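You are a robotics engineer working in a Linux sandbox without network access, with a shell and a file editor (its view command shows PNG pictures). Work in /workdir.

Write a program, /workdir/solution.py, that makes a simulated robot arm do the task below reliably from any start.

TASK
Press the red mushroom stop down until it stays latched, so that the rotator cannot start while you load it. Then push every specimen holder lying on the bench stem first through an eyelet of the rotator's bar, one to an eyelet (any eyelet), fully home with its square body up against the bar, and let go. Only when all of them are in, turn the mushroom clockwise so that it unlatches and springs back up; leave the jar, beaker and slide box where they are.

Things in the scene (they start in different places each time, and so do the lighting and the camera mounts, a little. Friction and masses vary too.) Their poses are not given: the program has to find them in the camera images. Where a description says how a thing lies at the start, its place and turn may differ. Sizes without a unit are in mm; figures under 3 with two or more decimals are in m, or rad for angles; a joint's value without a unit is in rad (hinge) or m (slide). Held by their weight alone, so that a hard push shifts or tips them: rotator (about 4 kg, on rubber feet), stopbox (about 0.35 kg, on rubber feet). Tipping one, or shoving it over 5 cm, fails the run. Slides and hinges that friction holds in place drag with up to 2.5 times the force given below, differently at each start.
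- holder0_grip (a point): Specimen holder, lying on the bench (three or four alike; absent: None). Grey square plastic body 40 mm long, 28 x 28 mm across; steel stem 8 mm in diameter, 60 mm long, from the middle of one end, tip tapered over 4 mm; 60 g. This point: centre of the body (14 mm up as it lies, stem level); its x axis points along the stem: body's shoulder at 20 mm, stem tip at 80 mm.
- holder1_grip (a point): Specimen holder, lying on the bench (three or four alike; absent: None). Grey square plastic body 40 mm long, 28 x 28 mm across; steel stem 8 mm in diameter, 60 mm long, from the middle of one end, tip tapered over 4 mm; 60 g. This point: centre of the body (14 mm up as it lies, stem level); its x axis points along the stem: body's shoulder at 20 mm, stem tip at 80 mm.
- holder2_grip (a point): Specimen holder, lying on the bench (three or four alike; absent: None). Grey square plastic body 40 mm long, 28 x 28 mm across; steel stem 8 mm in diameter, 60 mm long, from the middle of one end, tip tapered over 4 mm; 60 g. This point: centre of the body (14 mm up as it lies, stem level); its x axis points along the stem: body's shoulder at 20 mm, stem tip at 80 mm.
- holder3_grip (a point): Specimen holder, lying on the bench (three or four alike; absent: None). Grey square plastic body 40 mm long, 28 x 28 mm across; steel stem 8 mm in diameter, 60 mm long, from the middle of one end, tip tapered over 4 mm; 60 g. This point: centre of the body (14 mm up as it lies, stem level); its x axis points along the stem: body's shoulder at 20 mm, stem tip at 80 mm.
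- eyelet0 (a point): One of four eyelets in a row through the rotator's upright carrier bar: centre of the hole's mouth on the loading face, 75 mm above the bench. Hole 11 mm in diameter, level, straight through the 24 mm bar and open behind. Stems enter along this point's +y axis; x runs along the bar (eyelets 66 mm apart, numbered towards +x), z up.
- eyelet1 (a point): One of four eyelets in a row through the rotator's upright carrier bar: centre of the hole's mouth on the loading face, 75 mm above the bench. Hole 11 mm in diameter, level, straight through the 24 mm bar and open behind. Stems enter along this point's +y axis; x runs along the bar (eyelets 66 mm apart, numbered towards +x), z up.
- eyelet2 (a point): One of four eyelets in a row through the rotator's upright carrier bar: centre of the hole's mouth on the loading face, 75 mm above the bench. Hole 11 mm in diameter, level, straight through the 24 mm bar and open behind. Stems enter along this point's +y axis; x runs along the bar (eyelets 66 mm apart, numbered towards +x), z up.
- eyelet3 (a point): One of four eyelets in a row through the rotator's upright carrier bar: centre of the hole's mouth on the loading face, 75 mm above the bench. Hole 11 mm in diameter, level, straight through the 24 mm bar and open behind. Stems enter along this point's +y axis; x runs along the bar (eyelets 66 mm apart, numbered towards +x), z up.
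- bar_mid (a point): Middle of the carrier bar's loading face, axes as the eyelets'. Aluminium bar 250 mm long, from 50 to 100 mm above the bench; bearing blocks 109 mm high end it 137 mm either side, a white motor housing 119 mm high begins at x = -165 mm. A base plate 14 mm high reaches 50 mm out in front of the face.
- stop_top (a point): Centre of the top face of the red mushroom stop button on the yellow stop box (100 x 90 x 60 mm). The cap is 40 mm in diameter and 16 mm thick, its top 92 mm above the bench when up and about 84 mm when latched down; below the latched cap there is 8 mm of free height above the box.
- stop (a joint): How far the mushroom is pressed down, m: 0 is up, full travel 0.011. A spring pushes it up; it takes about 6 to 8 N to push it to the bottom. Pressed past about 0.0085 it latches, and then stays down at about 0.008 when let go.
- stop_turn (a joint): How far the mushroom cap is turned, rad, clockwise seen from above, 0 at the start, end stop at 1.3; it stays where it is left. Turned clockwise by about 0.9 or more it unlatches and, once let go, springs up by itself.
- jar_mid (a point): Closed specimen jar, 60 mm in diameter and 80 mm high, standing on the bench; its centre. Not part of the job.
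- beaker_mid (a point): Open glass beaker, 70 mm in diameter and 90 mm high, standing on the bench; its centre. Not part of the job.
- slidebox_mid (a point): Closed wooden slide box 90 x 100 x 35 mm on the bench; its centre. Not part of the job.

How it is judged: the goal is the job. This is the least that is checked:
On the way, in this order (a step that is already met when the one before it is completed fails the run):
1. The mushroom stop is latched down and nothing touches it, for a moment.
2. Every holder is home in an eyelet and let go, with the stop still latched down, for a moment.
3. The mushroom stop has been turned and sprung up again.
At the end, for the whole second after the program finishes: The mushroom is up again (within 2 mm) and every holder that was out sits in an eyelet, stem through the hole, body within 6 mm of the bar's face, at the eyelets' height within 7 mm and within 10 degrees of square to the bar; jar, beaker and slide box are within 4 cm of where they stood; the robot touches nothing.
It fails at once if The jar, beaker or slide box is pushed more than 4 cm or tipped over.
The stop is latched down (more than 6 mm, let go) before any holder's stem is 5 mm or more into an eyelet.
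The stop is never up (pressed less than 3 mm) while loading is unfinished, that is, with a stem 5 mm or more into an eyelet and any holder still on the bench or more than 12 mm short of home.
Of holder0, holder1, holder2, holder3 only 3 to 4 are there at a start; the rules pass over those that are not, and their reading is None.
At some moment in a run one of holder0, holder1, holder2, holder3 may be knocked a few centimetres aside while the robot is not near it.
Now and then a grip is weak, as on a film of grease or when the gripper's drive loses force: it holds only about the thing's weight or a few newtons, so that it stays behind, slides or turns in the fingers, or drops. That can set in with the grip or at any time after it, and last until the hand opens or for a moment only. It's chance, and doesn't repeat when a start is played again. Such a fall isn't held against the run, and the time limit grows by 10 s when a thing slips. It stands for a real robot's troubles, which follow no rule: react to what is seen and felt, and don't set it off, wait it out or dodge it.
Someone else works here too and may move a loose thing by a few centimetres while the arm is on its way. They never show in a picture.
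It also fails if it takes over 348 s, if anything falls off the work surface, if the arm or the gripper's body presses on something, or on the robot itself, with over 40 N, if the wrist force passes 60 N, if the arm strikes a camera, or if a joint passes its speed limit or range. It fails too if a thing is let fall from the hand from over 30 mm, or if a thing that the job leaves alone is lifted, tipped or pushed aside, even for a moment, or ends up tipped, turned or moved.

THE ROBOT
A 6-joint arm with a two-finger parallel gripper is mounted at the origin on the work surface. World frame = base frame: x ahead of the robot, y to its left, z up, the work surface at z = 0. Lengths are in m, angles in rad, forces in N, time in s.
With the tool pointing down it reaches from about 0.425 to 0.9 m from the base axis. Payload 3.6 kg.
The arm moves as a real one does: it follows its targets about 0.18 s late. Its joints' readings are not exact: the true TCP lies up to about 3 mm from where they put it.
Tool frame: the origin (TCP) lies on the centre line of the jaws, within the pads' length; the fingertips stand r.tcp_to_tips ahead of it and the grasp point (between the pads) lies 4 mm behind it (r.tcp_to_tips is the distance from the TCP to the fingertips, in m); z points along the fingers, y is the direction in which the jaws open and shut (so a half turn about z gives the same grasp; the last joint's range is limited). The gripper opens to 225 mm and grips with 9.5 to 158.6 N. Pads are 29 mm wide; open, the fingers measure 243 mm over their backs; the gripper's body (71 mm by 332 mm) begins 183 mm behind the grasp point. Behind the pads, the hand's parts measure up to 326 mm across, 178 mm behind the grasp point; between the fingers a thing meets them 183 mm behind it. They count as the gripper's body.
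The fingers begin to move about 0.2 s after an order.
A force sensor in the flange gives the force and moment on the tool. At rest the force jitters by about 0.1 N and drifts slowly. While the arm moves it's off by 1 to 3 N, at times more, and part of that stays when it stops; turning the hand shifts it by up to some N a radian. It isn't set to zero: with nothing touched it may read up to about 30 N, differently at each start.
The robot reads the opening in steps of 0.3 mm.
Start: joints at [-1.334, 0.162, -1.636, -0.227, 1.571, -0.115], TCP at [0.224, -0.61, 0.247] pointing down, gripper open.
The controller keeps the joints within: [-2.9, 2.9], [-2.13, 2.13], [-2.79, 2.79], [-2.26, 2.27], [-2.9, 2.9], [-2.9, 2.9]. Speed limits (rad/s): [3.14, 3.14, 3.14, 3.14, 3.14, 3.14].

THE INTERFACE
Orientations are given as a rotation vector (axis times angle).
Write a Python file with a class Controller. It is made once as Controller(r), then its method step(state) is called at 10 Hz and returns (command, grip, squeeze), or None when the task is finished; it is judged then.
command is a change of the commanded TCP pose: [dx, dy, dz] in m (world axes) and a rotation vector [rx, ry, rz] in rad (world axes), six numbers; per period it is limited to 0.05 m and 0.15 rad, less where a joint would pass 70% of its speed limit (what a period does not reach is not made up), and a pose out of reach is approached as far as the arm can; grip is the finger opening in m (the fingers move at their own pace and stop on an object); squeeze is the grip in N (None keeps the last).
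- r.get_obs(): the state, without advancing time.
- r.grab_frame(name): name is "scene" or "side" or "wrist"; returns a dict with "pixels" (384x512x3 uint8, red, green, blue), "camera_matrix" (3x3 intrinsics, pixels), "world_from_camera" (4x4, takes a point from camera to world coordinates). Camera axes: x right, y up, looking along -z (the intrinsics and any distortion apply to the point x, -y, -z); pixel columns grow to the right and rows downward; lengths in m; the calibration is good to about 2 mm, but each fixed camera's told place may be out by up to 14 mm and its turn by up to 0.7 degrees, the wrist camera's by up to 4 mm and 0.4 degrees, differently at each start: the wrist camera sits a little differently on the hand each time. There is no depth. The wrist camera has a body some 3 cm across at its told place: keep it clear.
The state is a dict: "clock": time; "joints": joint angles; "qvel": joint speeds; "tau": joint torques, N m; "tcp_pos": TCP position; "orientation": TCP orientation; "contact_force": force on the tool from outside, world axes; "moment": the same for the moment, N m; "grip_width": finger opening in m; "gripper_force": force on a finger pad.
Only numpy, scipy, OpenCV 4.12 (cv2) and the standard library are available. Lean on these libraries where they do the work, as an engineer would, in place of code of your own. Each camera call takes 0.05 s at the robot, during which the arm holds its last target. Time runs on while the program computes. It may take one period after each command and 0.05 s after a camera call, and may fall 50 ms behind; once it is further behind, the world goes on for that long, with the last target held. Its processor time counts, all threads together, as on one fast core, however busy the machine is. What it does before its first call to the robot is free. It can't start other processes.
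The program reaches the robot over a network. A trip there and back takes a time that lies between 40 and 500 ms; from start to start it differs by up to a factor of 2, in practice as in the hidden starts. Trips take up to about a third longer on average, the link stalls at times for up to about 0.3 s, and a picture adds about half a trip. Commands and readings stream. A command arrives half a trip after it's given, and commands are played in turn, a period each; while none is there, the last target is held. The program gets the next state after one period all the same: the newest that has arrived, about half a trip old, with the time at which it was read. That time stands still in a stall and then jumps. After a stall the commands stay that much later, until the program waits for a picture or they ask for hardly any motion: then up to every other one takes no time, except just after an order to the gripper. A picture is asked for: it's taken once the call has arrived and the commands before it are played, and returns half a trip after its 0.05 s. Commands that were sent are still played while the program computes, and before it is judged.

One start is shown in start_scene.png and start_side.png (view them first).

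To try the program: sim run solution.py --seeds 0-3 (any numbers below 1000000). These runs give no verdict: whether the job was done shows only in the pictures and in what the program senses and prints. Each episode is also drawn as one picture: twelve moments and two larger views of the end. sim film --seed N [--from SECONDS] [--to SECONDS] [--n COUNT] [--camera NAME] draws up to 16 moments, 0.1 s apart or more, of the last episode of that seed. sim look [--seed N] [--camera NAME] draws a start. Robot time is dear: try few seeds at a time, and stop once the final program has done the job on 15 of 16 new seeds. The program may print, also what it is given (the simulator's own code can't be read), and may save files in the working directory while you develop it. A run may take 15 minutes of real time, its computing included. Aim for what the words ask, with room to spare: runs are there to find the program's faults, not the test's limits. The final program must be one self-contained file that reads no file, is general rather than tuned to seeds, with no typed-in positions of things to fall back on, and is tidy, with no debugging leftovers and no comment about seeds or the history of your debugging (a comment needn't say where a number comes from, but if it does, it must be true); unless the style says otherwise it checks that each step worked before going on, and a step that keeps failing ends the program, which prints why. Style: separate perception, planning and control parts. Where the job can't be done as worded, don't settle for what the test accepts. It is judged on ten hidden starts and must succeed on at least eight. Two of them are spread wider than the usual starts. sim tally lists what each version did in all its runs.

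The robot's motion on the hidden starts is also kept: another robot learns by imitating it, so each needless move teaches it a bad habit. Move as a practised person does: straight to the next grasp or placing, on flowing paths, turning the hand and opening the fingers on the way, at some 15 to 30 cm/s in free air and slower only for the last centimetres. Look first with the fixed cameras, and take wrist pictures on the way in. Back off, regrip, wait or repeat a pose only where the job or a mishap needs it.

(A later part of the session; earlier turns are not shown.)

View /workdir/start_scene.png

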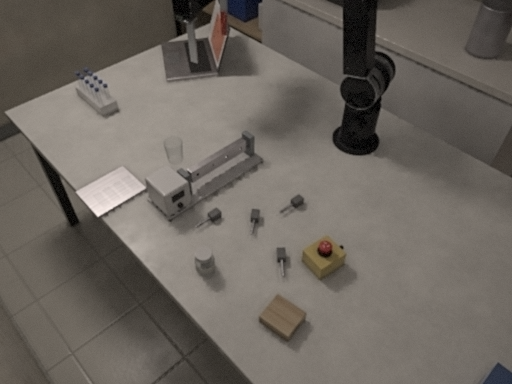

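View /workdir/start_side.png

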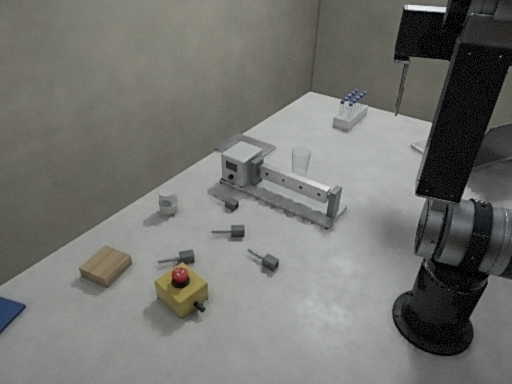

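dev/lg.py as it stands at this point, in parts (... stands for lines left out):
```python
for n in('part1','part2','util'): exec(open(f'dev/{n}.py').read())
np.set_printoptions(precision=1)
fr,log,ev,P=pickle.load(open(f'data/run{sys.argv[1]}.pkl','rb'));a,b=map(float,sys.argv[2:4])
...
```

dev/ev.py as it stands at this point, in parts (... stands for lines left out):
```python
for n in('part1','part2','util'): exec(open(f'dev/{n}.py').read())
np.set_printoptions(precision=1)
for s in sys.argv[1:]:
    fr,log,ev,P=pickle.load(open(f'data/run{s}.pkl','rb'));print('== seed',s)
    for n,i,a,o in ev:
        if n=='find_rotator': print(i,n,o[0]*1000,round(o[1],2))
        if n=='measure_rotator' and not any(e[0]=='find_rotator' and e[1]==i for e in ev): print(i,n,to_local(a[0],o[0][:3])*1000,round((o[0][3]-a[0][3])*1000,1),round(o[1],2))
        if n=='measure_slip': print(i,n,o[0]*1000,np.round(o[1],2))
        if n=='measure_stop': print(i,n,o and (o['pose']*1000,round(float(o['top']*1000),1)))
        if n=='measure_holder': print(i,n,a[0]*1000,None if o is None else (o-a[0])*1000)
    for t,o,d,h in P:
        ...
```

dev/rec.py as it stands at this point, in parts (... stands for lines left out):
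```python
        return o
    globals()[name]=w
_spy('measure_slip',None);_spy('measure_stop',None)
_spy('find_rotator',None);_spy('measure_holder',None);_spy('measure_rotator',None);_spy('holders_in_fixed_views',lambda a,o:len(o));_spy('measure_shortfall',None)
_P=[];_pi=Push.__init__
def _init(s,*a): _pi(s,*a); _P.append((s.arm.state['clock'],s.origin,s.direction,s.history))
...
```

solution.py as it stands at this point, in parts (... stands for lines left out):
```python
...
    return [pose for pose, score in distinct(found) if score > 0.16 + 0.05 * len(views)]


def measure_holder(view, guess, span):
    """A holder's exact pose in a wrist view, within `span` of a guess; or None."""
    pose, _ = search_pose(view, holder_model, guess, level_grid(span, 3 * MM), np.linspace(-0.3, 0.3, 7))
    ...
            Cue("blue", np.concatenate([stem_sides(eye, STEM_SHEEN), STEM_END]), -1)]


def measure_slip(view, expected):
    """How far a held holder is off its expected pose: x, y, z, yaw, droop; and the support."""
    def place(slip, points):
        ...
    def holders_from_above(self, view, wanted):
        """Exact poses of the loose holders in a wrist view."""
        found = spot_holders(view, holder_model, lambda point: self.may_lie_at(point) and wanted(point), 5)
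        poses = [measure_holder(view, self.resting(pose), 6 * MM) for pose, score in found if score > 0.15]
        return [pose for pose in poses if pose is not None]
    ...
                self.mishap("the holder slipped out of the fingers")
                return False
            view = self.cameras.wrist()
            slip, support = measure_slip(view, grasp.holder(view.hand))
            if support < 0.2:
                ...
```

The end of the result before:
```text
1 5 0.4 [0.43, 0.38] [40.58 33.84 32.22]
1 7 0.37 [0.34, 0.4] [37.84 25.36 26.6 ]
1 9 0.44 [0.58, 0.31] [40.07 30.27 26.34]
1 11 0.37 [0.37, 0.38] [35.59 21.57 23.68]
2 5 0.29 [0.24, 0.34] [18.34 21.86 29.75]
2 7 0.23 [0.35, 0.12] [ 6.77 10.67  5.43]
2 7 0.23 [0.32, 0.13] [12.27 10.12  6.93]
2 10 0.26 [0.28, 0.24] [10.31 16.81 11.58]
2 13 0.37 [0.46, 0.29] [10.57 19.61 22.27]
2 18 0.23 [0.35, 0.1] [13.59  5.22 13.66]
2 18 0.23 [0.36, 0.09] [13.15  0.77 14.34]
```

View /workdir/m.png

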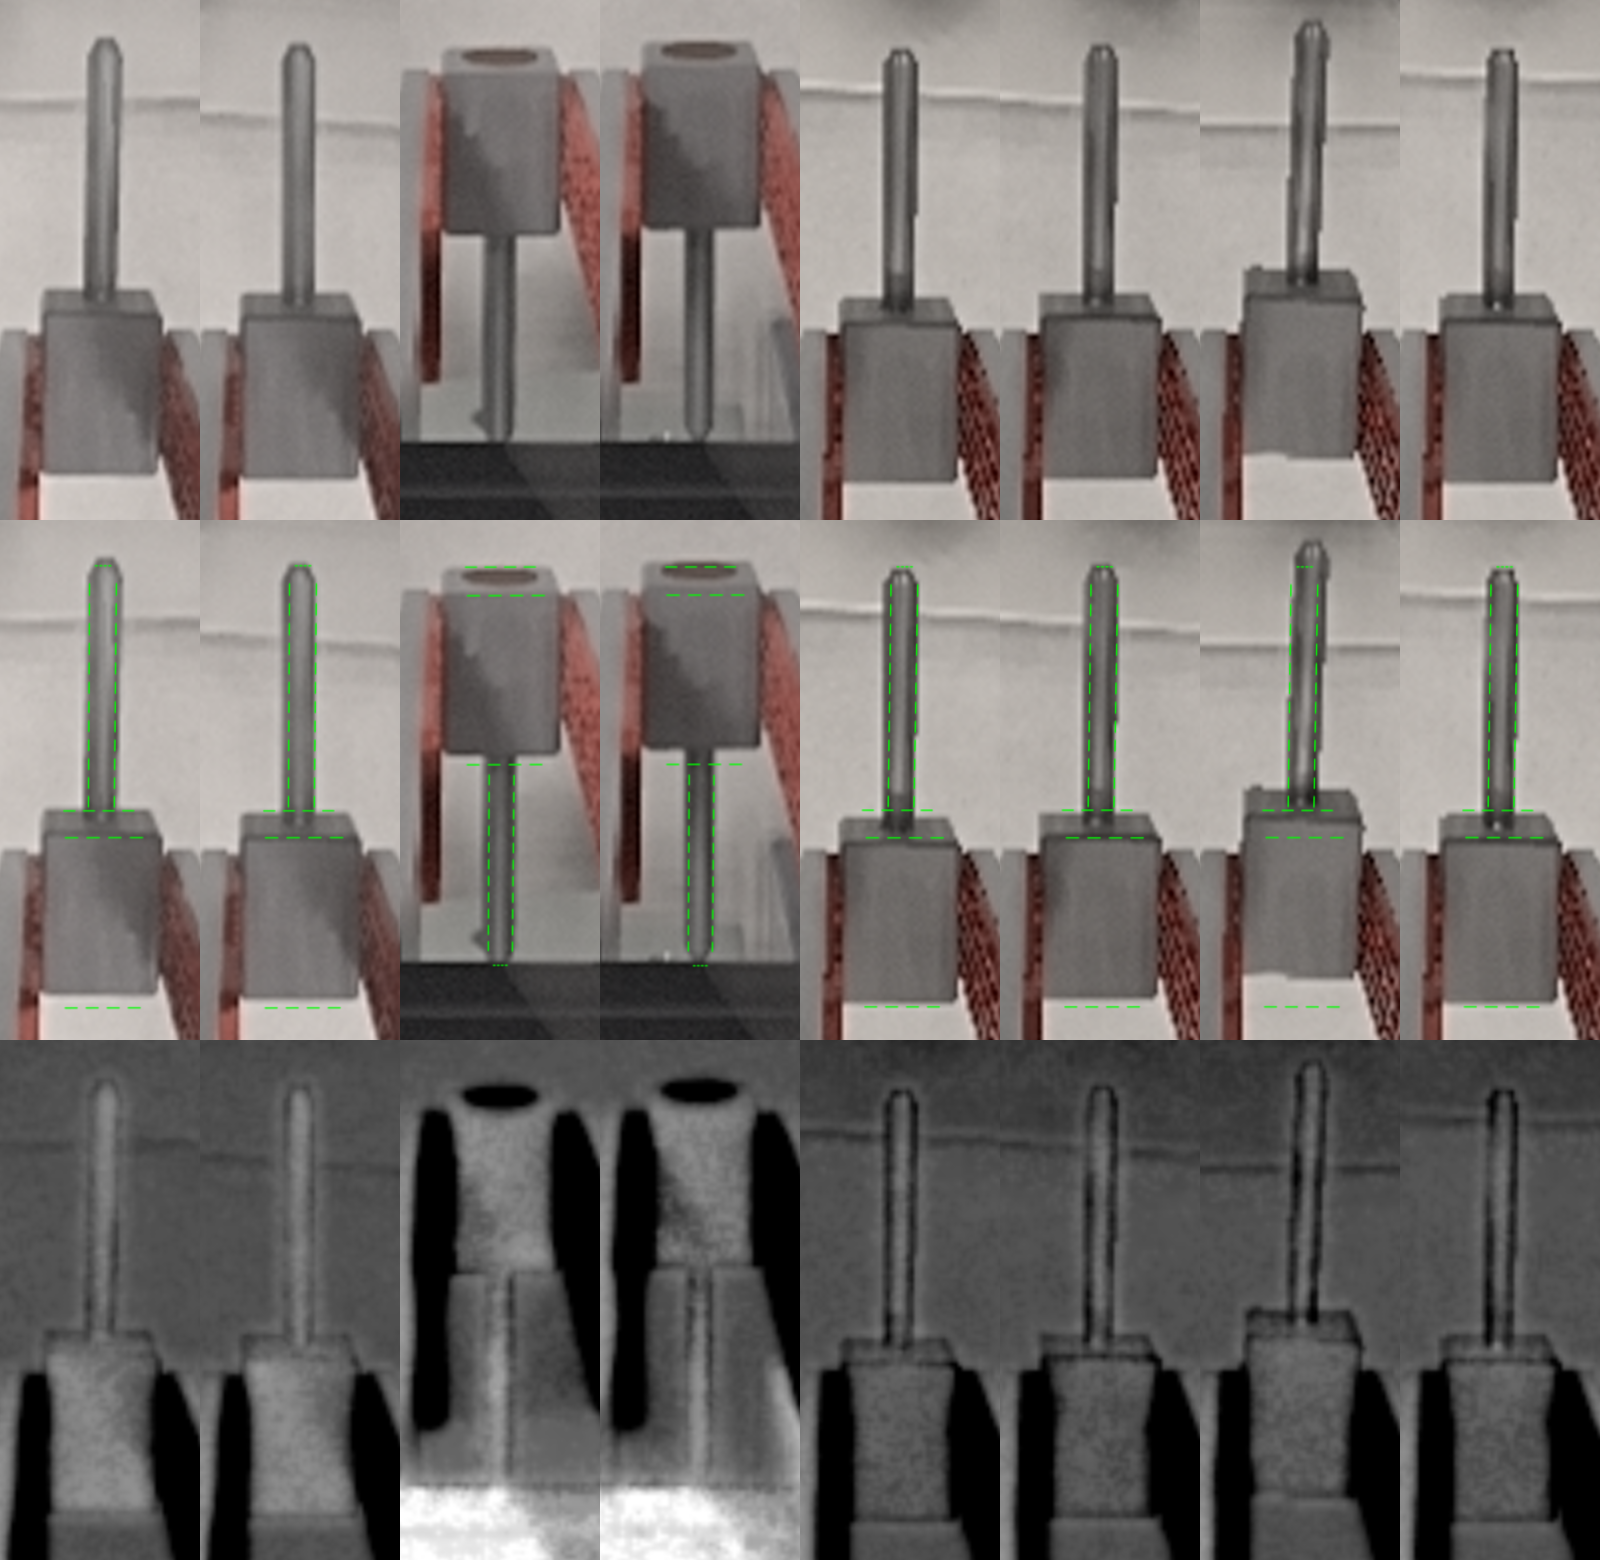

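```bash
cd /workdir; python3 dev/lg.py 2 32.8 37.5 | awk 'NR%2' | cut -c1-160; cat > dev/b4.py <<'E'
for n in('part1','part2','util'): exec(open(f'dev/{n}.py').read())
for s in sys.argv[1:]:
    fr,log,ev,P=pickle.load(open(f'data/run{s}.pkl','rb'));c,W=cams(fr)
    for n,i,a,o in ev:
        if n=='measure_slip':
            v=W(fr[i]);back=to_local(a[0],v.eye)[0]<0;r=[]
            for x,z,w in ([(-20,-14,10),(20,14,10)] if back else [(-20,14,10),(20,-14,10),(80,0,1.5)]):
                e=np.concatenate([line_edges(np.array([x,k*w*.6,z])*MM,np.array([x,k*w,z])*MM,[0,0,0],1) for k in(-1,1)])
                pt,_,_=measure_edges(v,Cue('grey',e,1),v.project(to_world(a[0],e)),8);r.append(np.mean([to_local(a[0],v.on_plane(q,a[0][2]+z*MM))[0] for q in pt])*1000)
            e=stem_sides(to_local(a[0],v.eye),.004);pt,_,w=measure_edges(v,Cue('grey',e,1),v.project(to_world(a[0],e)),2);y=np.array([to_local(a[0],v.on_plane(q,a[0][2]))[1] for q in pt]).reshape(2,-1)*1000
            print(s,i,'held',back,np.array(r),np.median(y,1))
        if n=='measure_holder' and o is not None and i<20:
            v=W(fr[i]);e=to_local(o,v.eye)
            p,sup=fit_edges(v,[BODY_OUTLINE.cue('shade',e)],lambda p,x:to_world(p[:4],x*[p[4]/20,p[5]/14,p[5]/14]),np.r_[o,19,14],[.003,.003,.0001,.05,3,3],(3,2,1.5));print(s,i,'bench',p[4:],sup)
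    for i,f in enumerate(fr):
        if f['name']=='wrist' and i>3:
            v=W(f);st=measure_stop(v,.088)
            if st:
                b=st.pose;print(s,i,'stop ang',(to_local(b,v.eye)[:2]/(v.eye[2]-.07)),end=' ')
                for lay,pol,z,R in(('red',-1,.076 if i>4 else .084,20),('grey',1,.061,22)):
                    e=CAP_RIM if lay=='red' else CAP_RIM[CAP_RIM[:,:2].mean(1)@(v.eye-b[:3])>-1e-4]
                    p,sup=fit_edges(v,[Cue(lay,e,pol)],lambda p,x:x*p[2]/20+[p[0],p[1],z],[*b[:2],R],[.004,.004,3],(4,2,1.5));print(lay,to_local(b,[*p[:2],0])[:2]*1000,round(p[2],2),round(sup,2),end=' ')
                print()
E
python3 dev/b4.py 1 2
```

```text
32.85 [  438.4  -193.5    76.  -1722.9] 0 [  440.3  -180.3    76.3 -1723.1] [0. 0. 0.] Mz 0.000 w 28.0 gf 14.0 qv 0.135
33.06 [  438.4  -193.5    76.  -1722.9] 0 [  439.2  -189.4    76.5 -1723. ] [ 0.6 -0.5 -0.2] Mz -0.005 w 28.0 gf 14.0 qv 0.047
33.23 [  438.4  -193.5    76.  -1722.9] 0 [  438.8  -192.4    76.6 -1722.8] [ 0.7 -0.3 -0.8] Mz 0.000 w 28.0 gf 14.0 qv 0.026
33.47 [  438.3  -194.1    76.  -1722.9] 0 [  438.6  -193.7    76.5 -1722.8] [-0.1  1.5  0.7] Mz -0.003 w 28.0 gf 14.0 qv 0.002
33.65 [  438.2  -194.7    76.  -1722.9] 0 [  438.5  -193.8    76.5 -1722.8] [-0.3  1.6  0.7] Mz -0.025 w 28.0 gf 14.0 qv 0.002
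33.83 [  438.2  -194.7    76.  -1722.9] 0 [  438.5  -194.     76.5 -1722.9] [-0.5  2.   0.8] Mz -0.032 w 28.0 gf 14.0 qv 0.008
34.02 [  438.2  -194.7    76.  -1722.9] 0 [  438.4  -194.8    76.6 -1722.9] [-0.7  1.4  0.6] Mz -0.026 w 28.0 gf 14.0 qv 0.006
34.26 [  438.1  -195.3    76.  -1722.9] 0 [  438.4  -195.     76.6 -1722.9] [-0.6  1.8  0.5] Mz -0.031 w 28.0 gf 14.0 qv 0.002
34.46 [  438.   -195.9    76.  -1722.9] 0 [  438.3  -195.     76.5 -1722.9] [-0.8  1.6  0.4] Mz -0.051 w 28.0 gf 14.0 qv 0.001
34.62 [  438.   -195.9    76.  -1722.9] 0 [  438.3  -195.2    76.6 -1723.2] [-1.   1.9  0.1] Mz -0.021 w 28.0 gf 14.0 qv 0.010
34.86 [  438.   -195.9    76.  -1722.9] 0 [  438.2  -196.1    76.6 -1722.9] [-1.3  1.2  0.7] Mz -0.048 w 28.0 gf 14.0 qv 0.006
35.06 [  438.   -196.5    76.  -1722.9] 0 [  438.2  -196.2    76.5 -1722.9] [-1.4  1.4  0.8] Mz -0.048 w 28.0 gf 14.0 qv 0.002
35.26 [  437.9  -197.1    76.  -1722.9] 0 [  438.2  -196.3    76.6 -1723. ] [-1.1  1.4  0.8] Mz -0.052 w 28.0 gf 14.0 qv 0.001
35.45 [  437.9  -197.1    76.  -1722.9] 0 [  438.1  -196.4    76.5 -1723.2] [0.  1.7 0.4] Mz -0.000 w 28.0 gf 14.0 qv 0.008
35.67 [  437.9  -197.1    76.  -1722.9] 0 [  438.1  -197.3    76.8 -1722.9] [-1.3  1.7  0.1] Mz -0.027 w 28.0 gf 14.0 qv 0.004
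35.86 [  438.4  -193.8    76.  -1722.9] 0 [  438.1  -197.5    76.6 -1723. ] [-1.  1.  1.] Mz -0.063 w 28.0 gf 14.0 qv 0.004
36.06 [  440.7  -178.5    76.  -1722.9] 0 [  438.1  -197.5    76.6 -1723. ] [-1.   0.9  1. ] Mz -0.050 w 28.0 gf 14.0 qv 0.002
36.26 [  443.1  -163.1    76.  -1722.9] 0 [  438.1  -197.5    76.6 -1722.8] [-1.5 -0.7  0.5] Mz -0.060 w 28.0 gf 14.0 qv 0.022
36.46 [  445.4  -147.7    76.  -1722.9] 0 [  440.7  -190.     76.6 -1721.5] [-10.3  -0.8   0.4] Mz -0.322 w 28.5 gf 14.0 qv 0.136
36.65 [  447.8  -132.2    76.  -1722.9] 0 [  443.3  -176.1    76.5 -1721.5] [-7.6 -1.4 -1.3] Mz -0.352 w 28.5 gf 14.0 qv 0.154
36.86 [  450.1  -116.9    76.7 -1722.9] 0 [  446.2  -160.     76.7 -1721.4] [-4.9 -0.9 -3.1] Mz -0.369 w 28.5 gf 14.0 qv 0.160
37.05 [  451.   -111.5    90.8 -1722.9] 0 [  448.8  -145.2    76.8 -1721.3] [-3.4 -0.  -3. ] Mz -0.385 w 28.5 gf 14.0 qv 0.161
37.26 [  451.   -111.5   121.7 -1722.9] 0 [  451.7  -128.7    77.9 -1721.7] [ 1.5  0.1 -1.3] Mz -0.001 w 28.3 gf 13.8 qv 0.167
37.42 [  451.   -111.5   135.  -1722.9] 0 [  449.4  -116.4    80.9 -1722. ] [ 0.6  0.6 -0.4] Mz 0.001 w 28.3 gf 13.9 qv 0.280
1 5 bench [19.3  13.86] 0.8030541688203812
1 6 held False [-17.04  20.44  80.66] [-3.95  3.72]
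1 7 bench [19.05 14.31] 0.8066204935312271
1 8 held False [-18.07  19.38  79.29] [-2.98  4.46]
1 9 bench [18.91 13.78] 0.9627155903726816
1 10 held True [-19.44  17.87] [-4.5   3.52]
1 11 bench [21.09 13.54] 0.8167573353275657
1 12 held True [-21.    16.48] [-4.12  3.15]
1 4 stop ang [-0.1   0.06] red [-0.83  0.69] 20.83 1.0 grey [-0.2   0.05] 22.89 1.0 
1 5 stop ang [-0.08  0.43] red [-2.96 -0.07] 23.74 1.0 grey [-0.06 -1.33] 22.5 1.17 
1 9 stop ang [0.   0.62] red [-1.16 -0.63] 22.46 0.72 grey [-0.8  -2.04] 22.46 1.0 
1 11 stop ang [-0.38  0.23] red [ 1.44 -3.11] 22.26 0.75 grey [0.77 0.03] 22.75 1.0 
1 15 stop ang [ 0.17 -0.18] red [ 1.03 -0.67] 21.37 1.0 grey [0.12 0.17] 22.94 1.0 
1 16 stop ang [ 0.11 -0.23] red [-0.93 -0.37] 21.23 1.0 grey [-1.5   0.55] 22.93 1.0 
2 5 bench [19.05 14.3 ] 0.5668884751043821
2 6 held False [-19.09  18.24  78.46] [-3.28  4.58]
2 10 bench [20.09 14.49] 0.7814963871524447
2 11 held False [-18.11  19.18  79.34] [-3.17  4.52]
2 12 held False [-17.46  25.43  83.73] [-4.47  3.15]
2 13 bench [19.58 13.92] 0.8465084660620916
2 14 held False [-19.09  19.18  78.51] [-3.28  4.35]
2 4 stop ang [-0.06 -0.11] red [-1.22 -1.16] 21.26 0.97 grey [-0.43  0.04] 22.87 1.0 
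2 5 stop ang [-0.2   0.09] red [-2.19 -0.18] 21.62 0.97 grey [-1.22 -0.81] 22.61 1.0 
2 10 stop ang [-0.3   0.56] red [ 0.17 -1.38] 20.92 0.92 grey [-0.79 -0.21] 22.57 1.0
```

```bash
cd /workdir; cat > dev/ed.py <<'E'
class Ed:
    def __init__(s,p): s.p=p; s.t=open(p).read()
    def rep(s,a,b):
        assert s.t.count(a)>=1,a
        s.t=s.t.replace(a,b)
    def span(s,a,b,new):
        i=s.t.index(a);j=s.t.index(b,i+1);s.t=s.t[:i]+new+s.t[j:]
    def save(s): open(s.p,'w').write(s.t)
E
python3 - <<'E'
exec(open('dev/ed.py').read())
e=Ed('dev/part1.py')
e.rep("BODY_OUTLINE = Boxes((BODY, 6 * MM, 1))\nBODY_TOP = top_edges(BODY, 6 * MM)","""BODY_AS_SEEN = np.array([[-18.4, -13.8, -13.8], [19.5, 13.8, 13.8]]) * MM
BODY_OUTLINE = Boxes((BODY_AS_SEEN, 6 * MM, 1))
BODY_TOP = top_edges(BODY_AS_SEEN, 6 * MM)""")
e.rep("[STEM_TIP - MM, -2 * MM, 0], [STEM_TIP - MM, 2 * MM, 0]","[79.5 * MM, -1.5 * MM, 0], [79.5 * MM, 1.5 * MM, 0]")
e.rep("CAP_RIM = np.stack([CIRCLE[:-1], CIRCLE[1:], 0 * CIRCLE[1:]], axis=1) * CAP_RADIUS","RING = np.stack([CIRCLE[:-1], CIRCLE[1:], 0 * CIRCLE[1:]], axis=1)")
e.rep("\n# The robot.","COLLAR_RADIUS = 22.8 * MM  # the black ring on the box under the cap\n\n# The robot.")
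e.span("def holder_model","def body_model",'''def holder_edge_model(eye):
    return body_model(eye) + [Cue("blue", np.concatenate([BODY_TOP, stem_sides(eye, STEM_SHEEN)]), -1)]


def holder_model(eye):
    """Adds the streaks that light draws along the stem: inexact, but they show where it points."""
    streaks = np.concatenate([stem_sides(eye, radius)[::2] for radius in (1.5 * MM, 3.5 * MM)])
    return holder_edge_model(eye) + [Cue("shade", streaks, 0), Cue("shade", BODY_TOP, 0)]


''')
e.rep("refine_pose(view, holder_model, pose","refine_pose(view, holder_edge_model, pose")
e.rep("HOLDER_SCORE = 0.24","HOLDER_SCORE = 0.2")
e.span("def held_model","def measure_shortfall",'''def held_ends_model(eye):
    body = BODY_OUTLINE.cue("shade", eye)
    ends = body.edges[(body.edges[:, 0, 1] != body.edges[:, 1, 1]) & (body.polarity != 0)]
    return [Cue("shade", np.concatenate([ends * [1, 0.8, 1]] + [STEM_END] * int(eye[0] > 0)), 1)]


def measure_slip(view, expected):
    """How far a held holder is off its expected pose (x, y, z, yaw, droop), and the support."""
    def place(slip, points):
        drooped = points @ Rotation.from_rotvec([0, slip[4], 0]).as_matrix().T
        return to_world(shifted(expected, *slip[:4]), drooped)

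    slid, _ = search_pose(view, held_ends_model, expected, line_grid(turn(expected[3])[:, 0], -25 * MM, 12 * MM))
    eye = to_local(expected, view.eye)
    cues = held_ends_model(eye) + [Cue("shade", stem_sides(eye, STEM_RADIUS)[::2], 1)]
    return fit_edges(view, cues, place, [to_local(expected, slid[:3])[0], 0, 0, 0, 0],
                     [4 * MM, MM, MM, 0.01, 0.1], (4, 2.5, 1.5))


''')
e.span("def measure_rotator","def distinct",'''def measure_rotator(view, guess):
    """The rotator's pose in a wrist view, and the edges' support, from a guess good to 6 mm."""
    pose, _ = search_pose(view, rotator_model, guess, level_grid(6 * MM, 1.5 * MM), (-0.015, 0, 0.015))
    return refine_pose(view, rotator_close_model, pose, [5 * MM, 5 * MM, 3 * MM, 0.03], (3, 2, 1.5))


def find_rotator(view, guess):
    """The same from a guess good to some centimetres."""
    pose, _ = search_pose(view, rotator_model, guess, level_grid(48 * MM, 3 * MM), np.linspace(-0.1, 0.1, 11))
    pose, _ = measure_rotator(view, pose)
    pose, _ = search_pose(view, rotator_crosswise_model, at_height(pose, 0),
                          line_grid(turn(pose[3])[:, 0], -50 * MM, 50 * MM))
    return measure_rotator(view, pose)


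''')
e.span("@dataclass\nclass Stop","HAND_PARTS",'''def measure_stop(view):
    """The stop in a wrist view: its pose, and the cap's height by its parallax; or None."""
    cap = spot_cap(view)
    if cap is None:
        return None
    box, _ = search_pose(view, stop_box_model, np.array([*cap[:2], 0, 0]), level_grid(9 * MM, 3 * MM),
                         np.linspace(0, np.pi, 36, endpoint=False))
    box, _ = refine_pose(view, stop_box_model, box, [5 * MM, 5 * MM, MM, 0.1], (5, 2.5))
    nearness = RING[:, :2].mean(axis=1) @ unit((view.eye - cap) * [1, 1, 0])
    collar, rim = RING[nearness > 0.1] * COLLAR_RADIUS, RING[nearness < -0.75] * CAP_RADIUS + [0, 0, 1]

    def place(stop, points):
        height = np.where(points[..., 2:] > 0, stop[2] - CAP_DOME, STOP_BOX[1, 2] + MM)
        return np.concatenate([points[..., :2] + stop[:2], height], axis=-1)

    (x, y, top), support = fit_edges(view, [Cue("green", np.concatenate([collar, rim]), 1)], place,
                                     cap, [4 * MM, 4 * MM, 15 * MM], (5, 2.5, 1.5))
    return (np.array([x, y, 0, box[3]]), top) if support > 0.5 else None


''')
e.rep('''    @cached_property
    def shade''','''    @cached_property
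    def green(self):
        """High on yellow, low on red and on black."""
        return 150 * np.log(self.rgb[..., 1] + 40)

    @cached_property
    def shade''')
e.span("    def view_of","    def wrist(self)",'''    def view_of(self, name, frame, hand=None):
        scale = self.WRIST_FOCAL_SCALE if name == "wrist" else 1
        return View(frame["pixels"], frame["camera_matrix"] * [scale, scale, 1],
                    frame["world_from_camera"] @ self.corrections[name], hand)

    def fixed(self, names=FIXED):
        views = [self.view_of(name, self.robot.grab_frame(name)) for name in names]
        for view in views:
            view.place(rigid([0, 0, 0], self.fixed_shift) @ view.matrix)
        return views

''')
e.rep("    WRIST_FOCAL_SCALE",'    FIXED = ("side", "scene")\n    WRIST_FOCAL_SCALE')
e.rep("        self.camera_from_tool = np.eye(4)\n","        self.fixed_shift = np.zeros(3)  # brings the fixed cameras into line with the wrist camera\n        self.camera_from_tool = np.eye(4)\n")
e.save()

e=Ed('dev/part2.py')
e.rep("ACCELERATION, CORNER_ACCELERATION = 0.7, 1.2","ACCELERATION, CORNER_ACCELERATION = 0.6, 1.2")
e.span("@dataclass\nclass Grasp","def holder_boxes",'''@dataclass
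class Grasp:
    """Where the hand is on a holder, in the holder's axes."""
    backward: bool  # the stem points away from the wrist camera's side
    along: float = -2 * MM
    rise: float = GRASP_RISE
    opening: float = 44 * MM
    across: float = 0.0

    def hand(self, holder):
        return reachable(shifted(holder, self.along, self.across, self.rise, np.pi * self.backward))

    def holder(self, hand):
        return shifted(shifted(hand, yaw=np.pi * self.backward), -self.along, -self.across, -self.rise)

    def corrected(self, slip):
        """The grasp as measured, so that it puts the stem's tip where it is meant to be."""
        return replace(self, along=self.along - slip[0], across=self.across - slip[1] - STEM_TIP * slip[3])


''')
e.span("    def travel","    def wait",'''    def travel(self, pose, opening=None, until=lambda: False):
        """Rise to the travelling height and flow on to a pose, setting the fingers once clear."""
        def on_the_way():
            if opening is not None and self.target[2] > TRAVEL_HEIGHT - 10 * MM:
                self.opening = opening
            return until()

        low = self.exit[-1].pose if self.exit else self.target
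        rise = [Waypoint(overhead(low), 0.22, 45 * MM)] if low[2] < TRAVEL_HEIGHT - 5 * MM else []
        on_the_way()
        return (yield from self.move(*rise, Waypoint(pose), until=on_the_way))

''')
e.rep("UNLATCH_TURN = 1.18\n","CAP_OPENING, UNLATCH_TURN = 70 * MM, 1.15\nAIM_OFFSETS = np.array([[0, 0], [0, 2], [0, -2], [2, 0], [-2, 0]]) * MM  # across and up, tried in turn\n")
e.span("class Job","class Controller",'''class Job:
    """The steps of the job, and what is known of the bench."""

    def __init__(self, robot):
        self.arm, self.cameras, self.tips = Arm(robot), Cameras(robot), robot.tcp_to_tips
        self.rotator = self.stop = None
        self.holders = []     # poses of those on the bench
        self.shortfalls = {}  # eyelet: how far short of home its holder is
        self.phantoms = []    # places that looked like a holder from afar only
        self.count = 3        # holders known to exist
        self.bench = 0.0      # the bench's height by the arm's readings, felt at the stop
        self.misses = 0       # of the eyelet by the stem, since the last holder went in
        self.mishaps = 0

    def run(self):
        self.look_around()
        rough = self.rotator
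        yield from self.survey_rotator(opening=0.0)
        self.shift_rough_poses((self.rotator - rough) * [1, 1, 0, 0])
        yield from self.latch_stop()
        yield from self.load_holders()
        while not (yield from self.confirm_loading()):
            self.mishap("the rotator does not look fully loaded")
            yield from self.take_stock()
            if self.loaded():
                break
            yield from self.load_holders()
        yield from self.release_stop()

    def mishap(self, what):
        print(f"{self.arm.state['clock']:.1f} s: {what}")
        self.mishaps += 1
        if self.mishaps > 14:
            raise Failure(f"too many mishaps, the last: {what}")

    # ---- Looking ----

    def look_around(self):
        """Find everything roughly with the fixed cameras, brought into line with each other."""
        views = dict(zip(Cameras.FIXED, self.cameras.fixed()))
        self.cameras.calibrate_wrist()
        sightings = {name: (*spot_rotator(view), spot_cap(view)) for name, view in views.items()}
        best, score, _ = max(sightings.values(), key=lambda sighting: sighting[1])
        caps = [cap for _, _, cap in sightings.values() if cap is not None]
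        if score < 0.2 or not caps:
            raise Failure("the fixed cameras do not show both the rotator and the stop")
        ends = {name: to_world(pose, BEARINGS.mean(axis=1)) for name, (pose, _, _) in sightings.items()
                if pose is not None and apart(pose, best) < 0.08 and abs(wrap(pose[3] - best[3])) < 0.1}
        mean_ends, mean_cap = np.mean(list(ends.values()), axis=0), np.mean(caps, axis=0)
        for name, seen in ends.items():
            cap = sightings[name][2]
            self.cameras.register(name, views[name], np.vstack([seen, mean_cap if cap is None else cap]),
                                  np.vstack([mean_ends, mean_cap]))
        along = mean_ends[0] - mean_ends[1]
        self.rotator = np.array([*mean_ends.mean(axis=0)[:2], 0, np.arctan2(along[1], along[0])])
        self.stop = np.array([*mean_cap[:2], 0, 0])
        self.holders = self.holders_from_afar(list(views.values()))

    def shift_rough_poses(self, shift):
        self.cameras.fixed_shift = shift[:3]
        self.stop = self.stop + shift
        self.holders = [pose + shift for pose in self.holders]

    def may_lie_at(self, point):
        """Whether a loose holder can be at a place: within reach, and not inside a known thing."""
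        solid = [(self.rotator, box) for box in (*BEARINGS, HOUSING)]
        return (in_workspace(point) and apart(point, self.stop) > 45 * MM
                and to_local(self.rotator, point[:3])[1] < 0 and clearance(point[None, :3], solid) > 10 * MM)

    def fixtures(self):
        """(pose, box) of all that stands above the rotator's base plate."""
        seated = [shifted(seat_pose(self.rotator, e), x=-short) for e, short in self.shortfalls.items()]
        return [(self.rotator, box) for box in (BAR, *BEARINGS, HOUSING)] + holder_boxes(seated)

    def hide_fixtures(self, view):
        for pose, box in self.fixtures():
            view.hide(to_world(pose, corners(box + [[-5 * MM], [5 * MM]])))
        return view

    def holders_from_afar(self, views):
        def wanted(point):
            return self.may_lie_at(point) and all(apart(point, place) > 30 * MM for place in self.phantoms)

        found = holders_in_fixed_views([self.hide_fixtures(view) for view in views], wanted)
        return found[:len(EYELET_X) - len(self.shortfalls)]

    def holders_from_above(self, view, wanted):
        """Exact poses of the loose holders in a wrist view."""
        found = spot_holders(view, holder_model, lambda point: self.may_lie_at(point) and wanted(point), 5)
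        poses = [measure_holder(view, self.resting(pose), 6 * MM) for pose, score in found if score > 0.15]
        return [pose for pose in poses if pose is not None]

    def resting(self, pose):
        """A holder's pose at the height of what it lies on: the bench or the rotator's plate."""
        on_plate = clearance(at_height(pose, 0)[None, :3], [(self.rotator, PLATE)]) < 0
        return at_height(pose, self.bench + BODY_HALF + PLATE[1, 2] * on_plate)

    def survey_rotator(self, opening):
        """Measure the rotator with the wrist camera; returns the view."""
        for _ in range(ATTEMPTS):
            above = shifted(at_height(self.rotator, 0), 0, -100 * MM, 160 * MM, np.pi / 2)
            yield from self.arm.travel(reachable(above), opening)
            view = self.cameras.wrist()
            pose, support = find_rotator(view, self.rotator)
            if support > 0.45:
                self.rotator = pose
                return view
            self.mishap("the rotator is not where it was seen")
            pose, score = max(map(spot_rotator, self.cameras.fixed()), key=lambda result: result[1])
            if score > 0.25:
                self.rotator = pose
        raise Failure("the rotator cannot be measured")

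    def take_stock(self):
        """With an empty hand, find out anew which holders are in the eyelets and which are not."""
        view = yield from self.survey_rotator(Grasp.opening)
        self.shortfalls = {}
        for eyelet in range(len(EYELET_X)):
            shortfall, score = measure_shortfall(view, seat_pose(self.rotator, eyelet))
            if score > 0.2:
                self.shortfalls[eyelet] = shortfall
        near = self.holders_from_above(self.hide_fixtures(view), lambda point: True)
        far = self.holders_from_afar(self.cameras.fixed())
        self.holders = near + [pose for pose in far if all(apart(pose, other) > 35 * MM for other in near)]
        yield from self.arm.recover()

    # ---- The stop ----

    def above_stop(self, yaw, setback=0.0):
        return overhead(with_yaw_near(self.stop, yaw, UNLATCH_TURN), setback) + UP * 10 * MM

    def look_at_stop(self, yaw, setback, opening):
        """Go above the stop and measure it with the wrist camera."""
        for _ in range(ATTEMPTS):
            yield from self.arm.travel(self.above_stop(yaw, setback), opening)
            seen = measure_stop(self.cameras.wrist())
            if seen is not None:
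                self.stop = seen[0]
                return
            self.mishap("the stop is not where it was seen")
            caps = [cap for cap in map(spot_cap, self.cameras.fixed()) if cap is not None] or [self.stop[:3]]
            self.stop = np.array([*np.mean(caps, axis=0)[:2], 0, 0])
            setback += 25 * MM
        raise Failure("the stop cannot be measured")

    def latch_stop(self):
        yaw = self.arm.target[3]
        if self.holders:
            index, _, grasp = self.next_load(np.append(self.stop[:3], yaw))
            yaw = grasp.hand(self.holders[index])[3]
        for _ in range(ATTEMPTS):
            yield from self.look_at_stop(yaw, 50 * MM, 0.0)
            if (yield from self.press(np.array([*self.stop[:2], CAP_UP + self.tips, self.arm.target[3]]))):
                return
            self.mishap("the stop did not latch")
        raise Failure("the stop does not latch")

    def press(self, touch):
        """Press the cap to the bottom with the closed fingers; returns whether it stayed down."""
        arm, push = self.arm, Push(self.arm, touch, [0, 0, -1])
        yield from arm.move(Waypoint(touch + UP * 22 * MM, NEAR_SPEED, 25 * MM),
                            Waypoint(touch + UP * 5 * MM, NEAR_SPEED),
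                            Waypoint(touch - UP * 11 * MM, 0.012), until=lambda: push.exceeds(2.2))
        if not (yield from arm.wait(1.2, lambda: push.exceeds(2.2))):
            return False
        top = push.onset(2.2)
        if top > 6.5 * MM:  # met at the latched height
            return True
        self.bench = -top
        yield from arm.move(Waypoint(touch - UP * (top + CAP_TRAVEL), 0.012), until=lambda: push.exceeds(20))
        yield from arm.wait(0.2, lambda: push.exceeds(20))
        yield from arm.move(Waypoint(touch - UP * (top - 3 * MM), 0.018), until=lambda: push.exceeds(np.inf))
        yield from arm.wait(1.5, lambda: push.read()[0] < push.way_back()[0][0] - 4.5 * MM)
        spring = [force for depth, force in push.way_back() if top + MM < depth < top + 7.5 * MM]
        return push.way_back()[0][0] > top + 8.5 * MM and min(spring, default=0) < 1.8

    def release_stop(self):
        """Turn the cap clockwise, let go, and see that it has sprung up."""
        arm = self.arm
        for _ in range(ATTEMPTS):
            yield from self.look_at_stop(arm.target[3], 0.0, CAP_OPENING)
            hold = np.array([*self.stop[:2], self.bench + CAP_LATCHED - 12.5 * MM + self.tips, arm.target[3]])
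            yield from arm.move(Waypoint(hold + UP * 45 * MM, NEAR_SPEED, 20 * MM),
                                Waypoint(hold + UP * 18 * MM, NEAR_SPEED), Waypoint(hold, 0.06))
            arm.squeeze = CAP_SQUEEZE
            yield from arm.grip(0.0, 0.5)
            pressed = hold - UP * 3.3 * MM  # bearing down keeps the light box from turning along
            yield from arm.move(Waypoint(pressed, 0.02), Waypoint(shifted(pressed, yaw=-UNLATCH_TURN), 0.2))
            yield from arm.wait(0.1)
            yield from arm.grip(CAP_OPENING)
            yield from arm.move(Waypoint(overhead(arm.target) + UP * 10 * MM, NEAR_SPEED))
            seen = measure_stop(self.cameras.wrist())
            if seen is not None and seen[1] > (CAP_UP + CAP_LATCHED) / 2:
                return
            self.mishap("the stop did not spring up")
        raise Failure("the stop does not unlatch")

    # ---- The holders ----

    def obstacles(self, holder=None):
        others = [pose for pose in self.holders if pose is not holder]
        return self.fixtures() + holder_boxes(others) + [(self.rotator, PLATE), (self.stop, STOP_BOX)]

    def grasp_for(self, holder, eyelet, hand):
        return plan_grasp(holder, seat_pose(self.rotator, eyelet), hand[3], self.obstacles(holder), self.tips)

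    def next_load(self, hand):
        """The nearest holder that there is room to grasp: its index, its eyelet and the grasp."""
        seats = {e: seat_pose(self.rotator, e) for e in range(len(EYELET_X)) if e not in self.shortfalls}
        options = [(i, e, self.grasp_for(self.holders[i], e, hand)) for i, e in assign_eyelets(self.holders, seats)]
        i, e, grasp = min(options, key=lambda option: (option[2] is None, apart(self.holders[option[0]], hand)))
        return i, e, grasp or plan_grasp(self.holders[i], seats[e], hand[3], [], self.tips)

    def short_eyelets(self):
        return [eyelet for eyelet, shortfall in self.shortfalls.items() if shortfall > 3 * MM]

    def loaded(self):
        return (not self.short_eyelets() and len(self.shortfalls) >= self.count
                and (not self.holders or len(self.shortfalls) == len(EYELET_X)))

    def load_holders(self):
        while not self.loaded():
            if self.short_eyelets():
                self.mishap("a holder is not fully home")
                yield from self.reseat(self.short_eyelets()[0])
            elif self.holders:
                yield from self.load_next()
            else:
                self.mishap("a holder is unaccounted for")
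                self.phantoms = []
                yield from self.take_stock()

    def confirm_loading(self):
        """From above the stop, see that the holders sit in their eyelets and that none is left."""
        yield from self.arm.travel(self.above_stop(self.arm.target[3]), CAP_OPENING)
        full, unseen, views = len(self.shortfalls) == len(EYELET_X), set(self.shortfalls), []
        for name in Cameras.FIXED:
            if unseen or not full:
                views += self.cameras.fixed([name])
                rotator, _ = search_pose(views[-1], rotator_model, self.rotator, level_grid(9 * MM, MM))
                found = {e: measure_shortfall(views[-1], seat_pose(rotator, e)) for e in unseen}
                unseen = {e for e, (shortfall, score) in found.items() if score < 0.15 or shortfall > 5 * MM}
        return not unseen and (full or not self.holders_from_afar(views))

    def load_next(self):
        """Try to bring one holder from the bench into an eyelet."""
        index, eyelet, grasp = self.next_load(self.arm.target)
        if not (yield from self.look_at_holder(index, grasp)):
            return
        grasp = self.grasp_for(self.holders[index], eyelet, self.arm.target)
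        if grasp is None:
            self.mishap("there is no room for the fingers beside a holder")
            return
        holder = self.holders.pop(index)
        yield from self.pick_up(holder, grasp)
        if not (yield from self.carry_and_insert(grasp, eyelet)):
            yield from self.free_hand(grasp, holder)

    def look_at_holder(self, index, grasp):
        """Go above a holder and measure it; returns whether it can be grasped from there."""
        guess = self.holders[index]
        yield from self.arm.travel(overhead(grasp.hand(guess), 30 * MM), grasp.opening)
        view = self.hide_fixtures(self.cameras.wrist())
        pose = measure_holder(view, self.resting(guess), 18 * MM, SURE_SCORE)
        if pose is None:
            others = [other for other in self.holders if other is not guess]
            found = self.holders_from_above(view, lambda point: all(apart(point, o) > 25 * MM for o in others))
            pose = min(found, key=lambda candidate: apart(candidate, guess), default=None)
        if pose is not None:
            self.holders[index] = pose
            return apart(pose, guess) < 70 * MM
        self.mishap("a holder is not where it was seen")
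        self.phantoms.append(guess)
        self.holders = self.holders_from_afar(self.cameras.fixed())
        return False

    def pick_up(self, holder, grasp):
        arm, hand = self.arm, grasp.hand(holder)
        arm.opening = grasp.opening
        yield from arm.move(Waypoint(at_height(hand, TRAVEL_HEIGHT - 15 * MM), blend=30 * MM),
                            Waypoint(hand + UP * 25 * MM, 0.2), Waypoint(hand, 0.08))
        yield from arm.grip(0.0)
        under_bar = to_local(self.rotator, to_world(holder, [STEM_TIP, 0, 0]))[1] + 20 * MM
        if under_bar > 0 and holder[2] < BAR[0, 2]:
            lifted = hand + UP * 4 * MM
            arm.exit = [Waypoint(lifted, 0.05), Waypoint(lifted - self.inward * (under_bar + 20 * MM), 0.08)]

    @property
    def inward(self):
        return np.append(turn(self.rotator[3])[:, 1], 0)

    def carry_and_insert(self, grasp, eyelet):
        """Carry the held holder to an eyelet, push it home and let go; returns whether that worked."""
        arm = self.arm
        for _ in range(2):
            before = grasp.hand(shifted(seat_pose(self.rotator, eyelet), x=-82 * MM))
            if not (yield from arm.travel(overhead(before), until=arm.lost_holder)):
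                self.mishap("the holder slipped out of the fingers")
                return False
            view = self.cameras.wrist()
            held = self.measure_grasp(view, grasp)
            if held is None or held.along > SHOULDER - PAD_HALF - 2 * MM:
                self.mishap("the holder has shifted in the fingers")
                return False
            self.update_rotator(view, grasp.backward)
            home = held.hand(shifted(seat_pose(self.rotator, eyelet), 0, *AIM_OFFSETS[self.misses % len(AIM_OFFSETS)]))
            mouth = home - self.inward * (STEM_TIP - SHOULDER)
            threading = [Waypoint(mouth - self.inward * 18 * MM, NEAR_SPEED, 10 * MM),
                         Waypoint(mouth - self.inward * 9 * MM, 0.04), Waypoint(mouth + self.inward * 10 * MM, 0.02)]
            if (yield from self.push_home(held, eyelet, home, mouth, threading)):
                return True
            self.mishap("the stem did not go in")
            self.misses += 1
        return False

    @staticmethod
    def measure_grasp(view, grasp):
        """The grasp as the wrist camera sees it, or None if the holder is not level in the fingers."""
        slip, support = measure_slip(view, grasp.holder(view.hand))
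        return grasp.corrected(slip) if support > 0.5 and abs(slip[4]) < 0.09 else None

    def update_rotator(self, view, backward):
        pose, support = measure_rotator(view, self.rotator)
        if backward:
            return
        if support < 0.5:
            pose, support = find_rotator(view, self.rotator)
        if support > 0.4:
            self.rotator = pose

    def push_home(self, grasp, eyelet, home, contact, lead_in):
        """Slide the holder in until its body meets the bar and let go; returns whether that worked."""
        arm, inward = self.arm, self.inward
        push, full = Push(arm, contact, inward[:3]), (home - contact) @ inward

        def blocked():
            depth, force = push.read()
            return force > (3.5 if depth > full - 2.5 * MM else 9) or arm.lost_holder()

        if (yield from arm.move(*lead_in, Waypoint(home - inward * 4 * MM, 0.08), Waypoint(home, 0.015),
                                Waypoint(home + inward * 3 * MM, 0.0013), until=blocked)):
            yield from arm.wait(0.7, blocked)
        depth, force = push.read()
        shortfall = 0.0 if depth > full - 4 * MM and not arm.lost_holder() else None
        if shortfall is not None and force < 3.5:
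            held = self.measure_grasp(self.cameras.wrist(), grasp)
            shortfall = held and held.along - grasp.along + full - depth
        if shortfall is None:
            arm.exit = [Waypoint(home - inward * 70 * MM, 0.07), Waypoint(home - inward * 82 * MM, 0.05)]
            return False
        self.shortfalls[eyelet], self.misses = shortfall, 0
        self.count = max(self.count, len(self.shortfalls))
        yield from arm.grip(Grasp.opening, 0.3)
        return True

    def reseat(self, eyelet):
        """Take hold again of a holder that sits short in its eyelet, and push it home."""
        seat = seat_pose(self.rotator, eyelet) - UP * SAG
        holder = shifted(seat, x=-self.shortfalls.pop(eyelet))
        grasp = plan_grasp(holder, seat, self.arm.target[3], [], self.tips)
        yield from self.arm.travel(overhead(grasp.hand(holder)), grasp.opening)
        yield from self.pick_up(holder, grasp)
        if (yield from self.push_home(grasp, eyelet, grasp.hand(seat), grasp.hand(holder), [])):
            yield from self.take_stock()
        else:
            yield from self.free_hand(grasp, at_height(shifted(seat, x=-130 * MM), BODY_HALF))

    def free_hand(self, grasp, origin):
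        """After a mishap, lay down whatever is still in the fingers, and look for the holder anew."""
        arm = self.arm
        self.count = max(self.count, len(self.shortfalls) + 1)
        at_rotator = bool(arm.exit) or self.misses > 0
        yield from arm.travel(overhead(arm.exit[-1].pose if arm.exit else arm.target))
        yield from arm.recover()
        if arm.width > STEM_RADIUS:
            place = parking_place(self.rotator, arm.target, self.obstacles()[:-2] + [(self.stop, STOP_BOX)])
            yield from self.lay_down(grasp, origin if place is None else place, 0.0 if place is None else 50 * MM)
            guess = grasp.holder(arm.target)
        else:
            guess = origin if apart(arm.target, origin) < 0.1 else grasp.holder(arm.target)
        if at_rotator:
            yield from self.take_stock()
        else:
            self.holders.append(self.resting(guess))

    def lay_down(self, grasp, place, draw):
        """Lower the holder until it lies on the bench, drawing it back so that a hanging stem trails."""
        arm, hand = self.arm, grasp.hand(self.resting(place))
        start = at_height(grasp.hand(shifted(place, x=draw)), 105 * MM)
        push = Push(arm, start, [0, 0, -1])
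        arm.squeeze = LIGHT_SQUEEZE
        if (yield from arm.move(Waypoint(overhead(start), blend=20 * MM), Waypoint(start, NEAR_SPEED),
                                Waypoint(hand + (start - hand) * 0.15, 0.04), Waypoint(hand + UP * MM, 0.02),
                                until=lambda: push.exceeds(10))):
            yield from arm.wait(0.1)
        yield from arm.grip(Grasp.opening)
        arm.squeeze = HOLDER_SQUEEZE


''')
e.rep("HOLDER_SQUEEZE, CAP_SQUEEZE = 14.0, 30.0","LIGHT_SQUEEZE, HOLDER_SQUEEZE, CAP_SQUEEZE = 9.5, 14.0, 30.0")
e.save()
e=Ed('dev/part1.py')
e.rep("import dataclass","import dataclass, replace")
e.rep("HOLDER_SCORE = 0.2  # least score of a holder in a wrist view","HOLDER_SCORE, SURE_SCORE = 0.2, 0.29  # in a wrist view: the least for a holder, and beyond doubt")
e.rep("def measure_holder(view, guess, span):","def measure_holder(view, guess, span, least=HOLDER_SCORE):");e.rep("if score < HOLDER_SCORE:","if score < least:")
e.rep("BAR = np","SAG = 4 * MM  # of a holder's body, once let go, in the play of its eyelet\nBAR = np")
e.rep("def measure_shortfall(view, model, seat)","def measure_shortfall(view, seat)");e.rep("search_pose(view, model, seat, line","search_pose(view, seated_model, seat, line")
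e.rep("def measure_shortfall",'''def seated_model(eye):
    """A holder's body as it sags in an eyelet, about the level pose in which it was let go."""
    sagging = rigid([0, -0.12, 0], [-1.5 * MM, 0, -SAG])
    body = BODY_OUTLINE.cue("shade", transform(np.linalg.inv(sagging), eye))
    return [Cue("shade", transform(sagging, body.edges), body.polarity)]


def measure_shortfall''')
e.save()
E
sed -i "s/o and (o\['pose'\]\*1000,round(float(o\['top'\]\*1000),1))/o and (o[0]*1000,round(float(o[1]*1000),1))/; s/^        if n=='measure_holder'/        if n=='measure_shortfall': print(i,n,round(o[0]*1000,1),round(o[1],2))\n&/" dev/ev.py; sed -i "s/_spy('holders_in_fixed_views',lambda a,o:len(o))/_spy('holders_in_fixed_views',None)/" dev/rec.py
bash dev/go.sh 1-4
```

```text
seed 1: stopped at 10.32 s: the program stopped with an error, or used up its computing time (10.32 s, 0.42 s of it while the program computed)
  peaks (forces smoothed over 0.04 s; joint_speed as a share of its limit): {'wrist_N': 10.69, 'joint_speed': 0.21}
    Traceback (most recent call last):
      File "/workdir/dev/try.py", line 1349, in step
        try: o=super().step(st)
               ~~~~~~~~~~~~^^^^
      File "/workdir/dev/try.py", line 1319, in step
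        return next(self.steps, None)
      File "/workdir/dev/try.py", line 933, in run
        yield from self.latch_stop()
      File "/workdir/dev/try.py", line 1066, in latch_stop
        if (yield from self.press(np.array([*self.stop[:2], CAP_UP + self.tips, self.arm.target[3]]))):
            ^^^^^^^^^^^^^^^^^^^^^^^^^^^^^^^^^^^^^^^^^^^^^^^^^^^^^^^^^^^^^^^^^^^^^^^^^^^^^^^^^^^^^^^^^
      File "/workdir/dev/try.py", line 1086, in press
        yield from arm.wait(1.5, lambda: push.read()[0] < push.way_back()[0][0] - 4.5 * MM)
      File "/workdir/dev/try.py", line 870, in wait
        if until():
           ~~~~~^^
      File "/workdir/dev/try.py", line 1086, in <lambda>
        yield from arm.wait(1.5, lambda: push.read()[0] < push.way_back()[0][0] - 4.5 * MM)
                                                          ^^^^^^^^^^^^^
    AttributeError: 'Push' object has no attribute 'way_back'
seed 2: stopped at 10.90 s: the program stopped with an error, or used up its computing time (10.9 s, 0.51 s of it while the program computed)
  peaks (forces smoothed over 0.04 s; joint_speed as a share of its limit): {'wrist_N': 9.18, 'joint_speed': 0.24}; upsets: ['stopbox was moved 19 mm at 6.5 s']
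    Traceback (most recent call last):
      File "/workdir/dev/try.py", line 1349, in step
        try: o=super().step(st)
               ~~~~~~~~~~~~^^^^
      File "/workdir/dev/try.py", line 1319, in step
        return next(self.steps, None)
      File "/workdir/dev/try.py", line 933, in run
        yield from self.latch_stop()
      File "/workdir/dev/try.py", line 1066, in latch_stop
        if (yield from self.press(np.array([*self.stop[:2], CAP_UP + self.tips, self.arm.target[3]]))):
            ^^^^^^^^^^^^^^^^^^^^^^^^^^^^^^^^^^^^^^^^^^^^^^^^^^^^^^^^^^^^^^^^^^^^^^^^^^^^^^^^^^^^^^^^^
      File "/workdir/dev/try.py", line 1086, in press
        yield from arm.wait(1.5, lambda: push.read()[0] < push.way_back()[0][0] - 4.5 * MM)
      File "/workdir/dev/try.py", line 870, in wait
        if until():
           ~~~~~^^
      File "/workdir/dev/try.py", line 1086, in <lambda>
        yield from arm.wait(1.5, lambda: push.read()[0] < push.way_back()[0][0] - 4.5 * MM)
                                                          ^^^^^^^^^^^^^
    AttributeError: 'Push' object has no attribute 'way_back'
seed 3: stopped at 10.67 s: the program stopped with an error, or used up its computing time (10.67 s, 0.38 s of it while the program computed)
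  peaks (forces smoothed over 0.04 s; joint_speed as a share of its limit): {'wrist_N': 8.71, 'joint_speed': 0.23}; upsets: ['stopbox was moved 25 mm at 5.9 s']
    Traceback (most recent call last):
      File "/workdir/dev/try.py", line 1349, in step
        try: o=super().step(st)
               ~~~~~~~~~~~~^^^^
      File "/workdir/dev/try.py", line 1319, in step
        return next(self.steps, None)
      File "/workdir/dev/try.py", line 933, in run
        yield from self.latch_stop()
      File "/workdir/dev/try.py", line 1066, in latch_stop
        if (yield from self.press(np.array([*self.stop[:2], CAP_UP + self.tips, self.arm.target[3]]))):
            ^^^^^^^^^^^^^^^^^^^^^^^^^^^^^^^^^^^^^^^^^^^^^^^^^^^^^^^^^^^^^^^^^^^^^^^^^^^^^^^^^^^^^^^^^
      File "/workdir/dev/try.py", line 1086, in press
        yield from arm.wait(1.5, lambda: push.read()[0] < push.way_back()[0][0] - 4.5 * MM)
      File "/workdir/dev/try.py", line 870, in wait
        if until():
           ~~~~~^^
      File "/workdir/dev/try.py", line 1086, in <lambda>
        yield from arm.wait(1.5, lambda: push.read()[0] < push.way_back()[0][0] - 4.5 * MM)
                                                          ^^^^^^^^^^^^^
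    AttributeError: 'Push' object has no attribute 'way_back'
seed 4: stopped at 11.77 s: the program stopped with an error, or used up its computing time (11.77 s, 0.45 s of it while the program computed)
  peaks (forces smoothed over 0.04 s; joint_speed as a share of its limit): {'wrist_N': 11.06, 'joint_speed': 0.23}
    Traceback (most recent call last):
      File "/workdir/dev/try.py", line 1349, in step
        try: o=super().step(st)
               ~~~~~~~~~~~~^^^^
      File "/workdir/dev/try.py", line 1319, in step
        return next(self.steps, None)
      File "/workdir/dev/try.py", line 933, in run
        yield from self.latch_stop()
      File "/workdir/dev/try.py", line 1066, in latch_stop
        if (yield from self.press(np.array([*self.stop[:2], CAP_UP + self.tips, self.arm.target[3]]))):
            ^^^^^^^^^^^^^^^^^^^^^^^^^^^^^^^^^^^^^^^^^^^^^^^^^^^^^^^^^^^^^^^^^^^^^^^^^^^^^^^^^^^^^^^^^
      File "/workdir/dev/try.py", line 1086, in press
        yield from arm.wait(1.5, lambda: push.read()[0] < push.way_back()[0][0] - 4.5 * MM)
      File "/workdir/dev/try.py", line 870, in wait
        if until():
           ~~~~~^^
      File "/workdir/dev/try.py", line 1086, in <lambda>
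        yield from arm.wait(1.5, lambda: push.read()[0] < push.way_back()[0][0] - 4.5 * MM)
                                                          ^^^^^^^^^^^^^
    AttributeError: 'Push' object has no attribute 'way_back'
seed 1 drawn, picture: /workdir/pics/film_35_1.png
seed 2 drawn, picture: /workdir/pics/film_35_2.png
seed 3 drawn, picture: /workdir/pics/film_35_3.png
seed 4 drawn, picture: /workdir/pics/film_35_4.png
4 run
```

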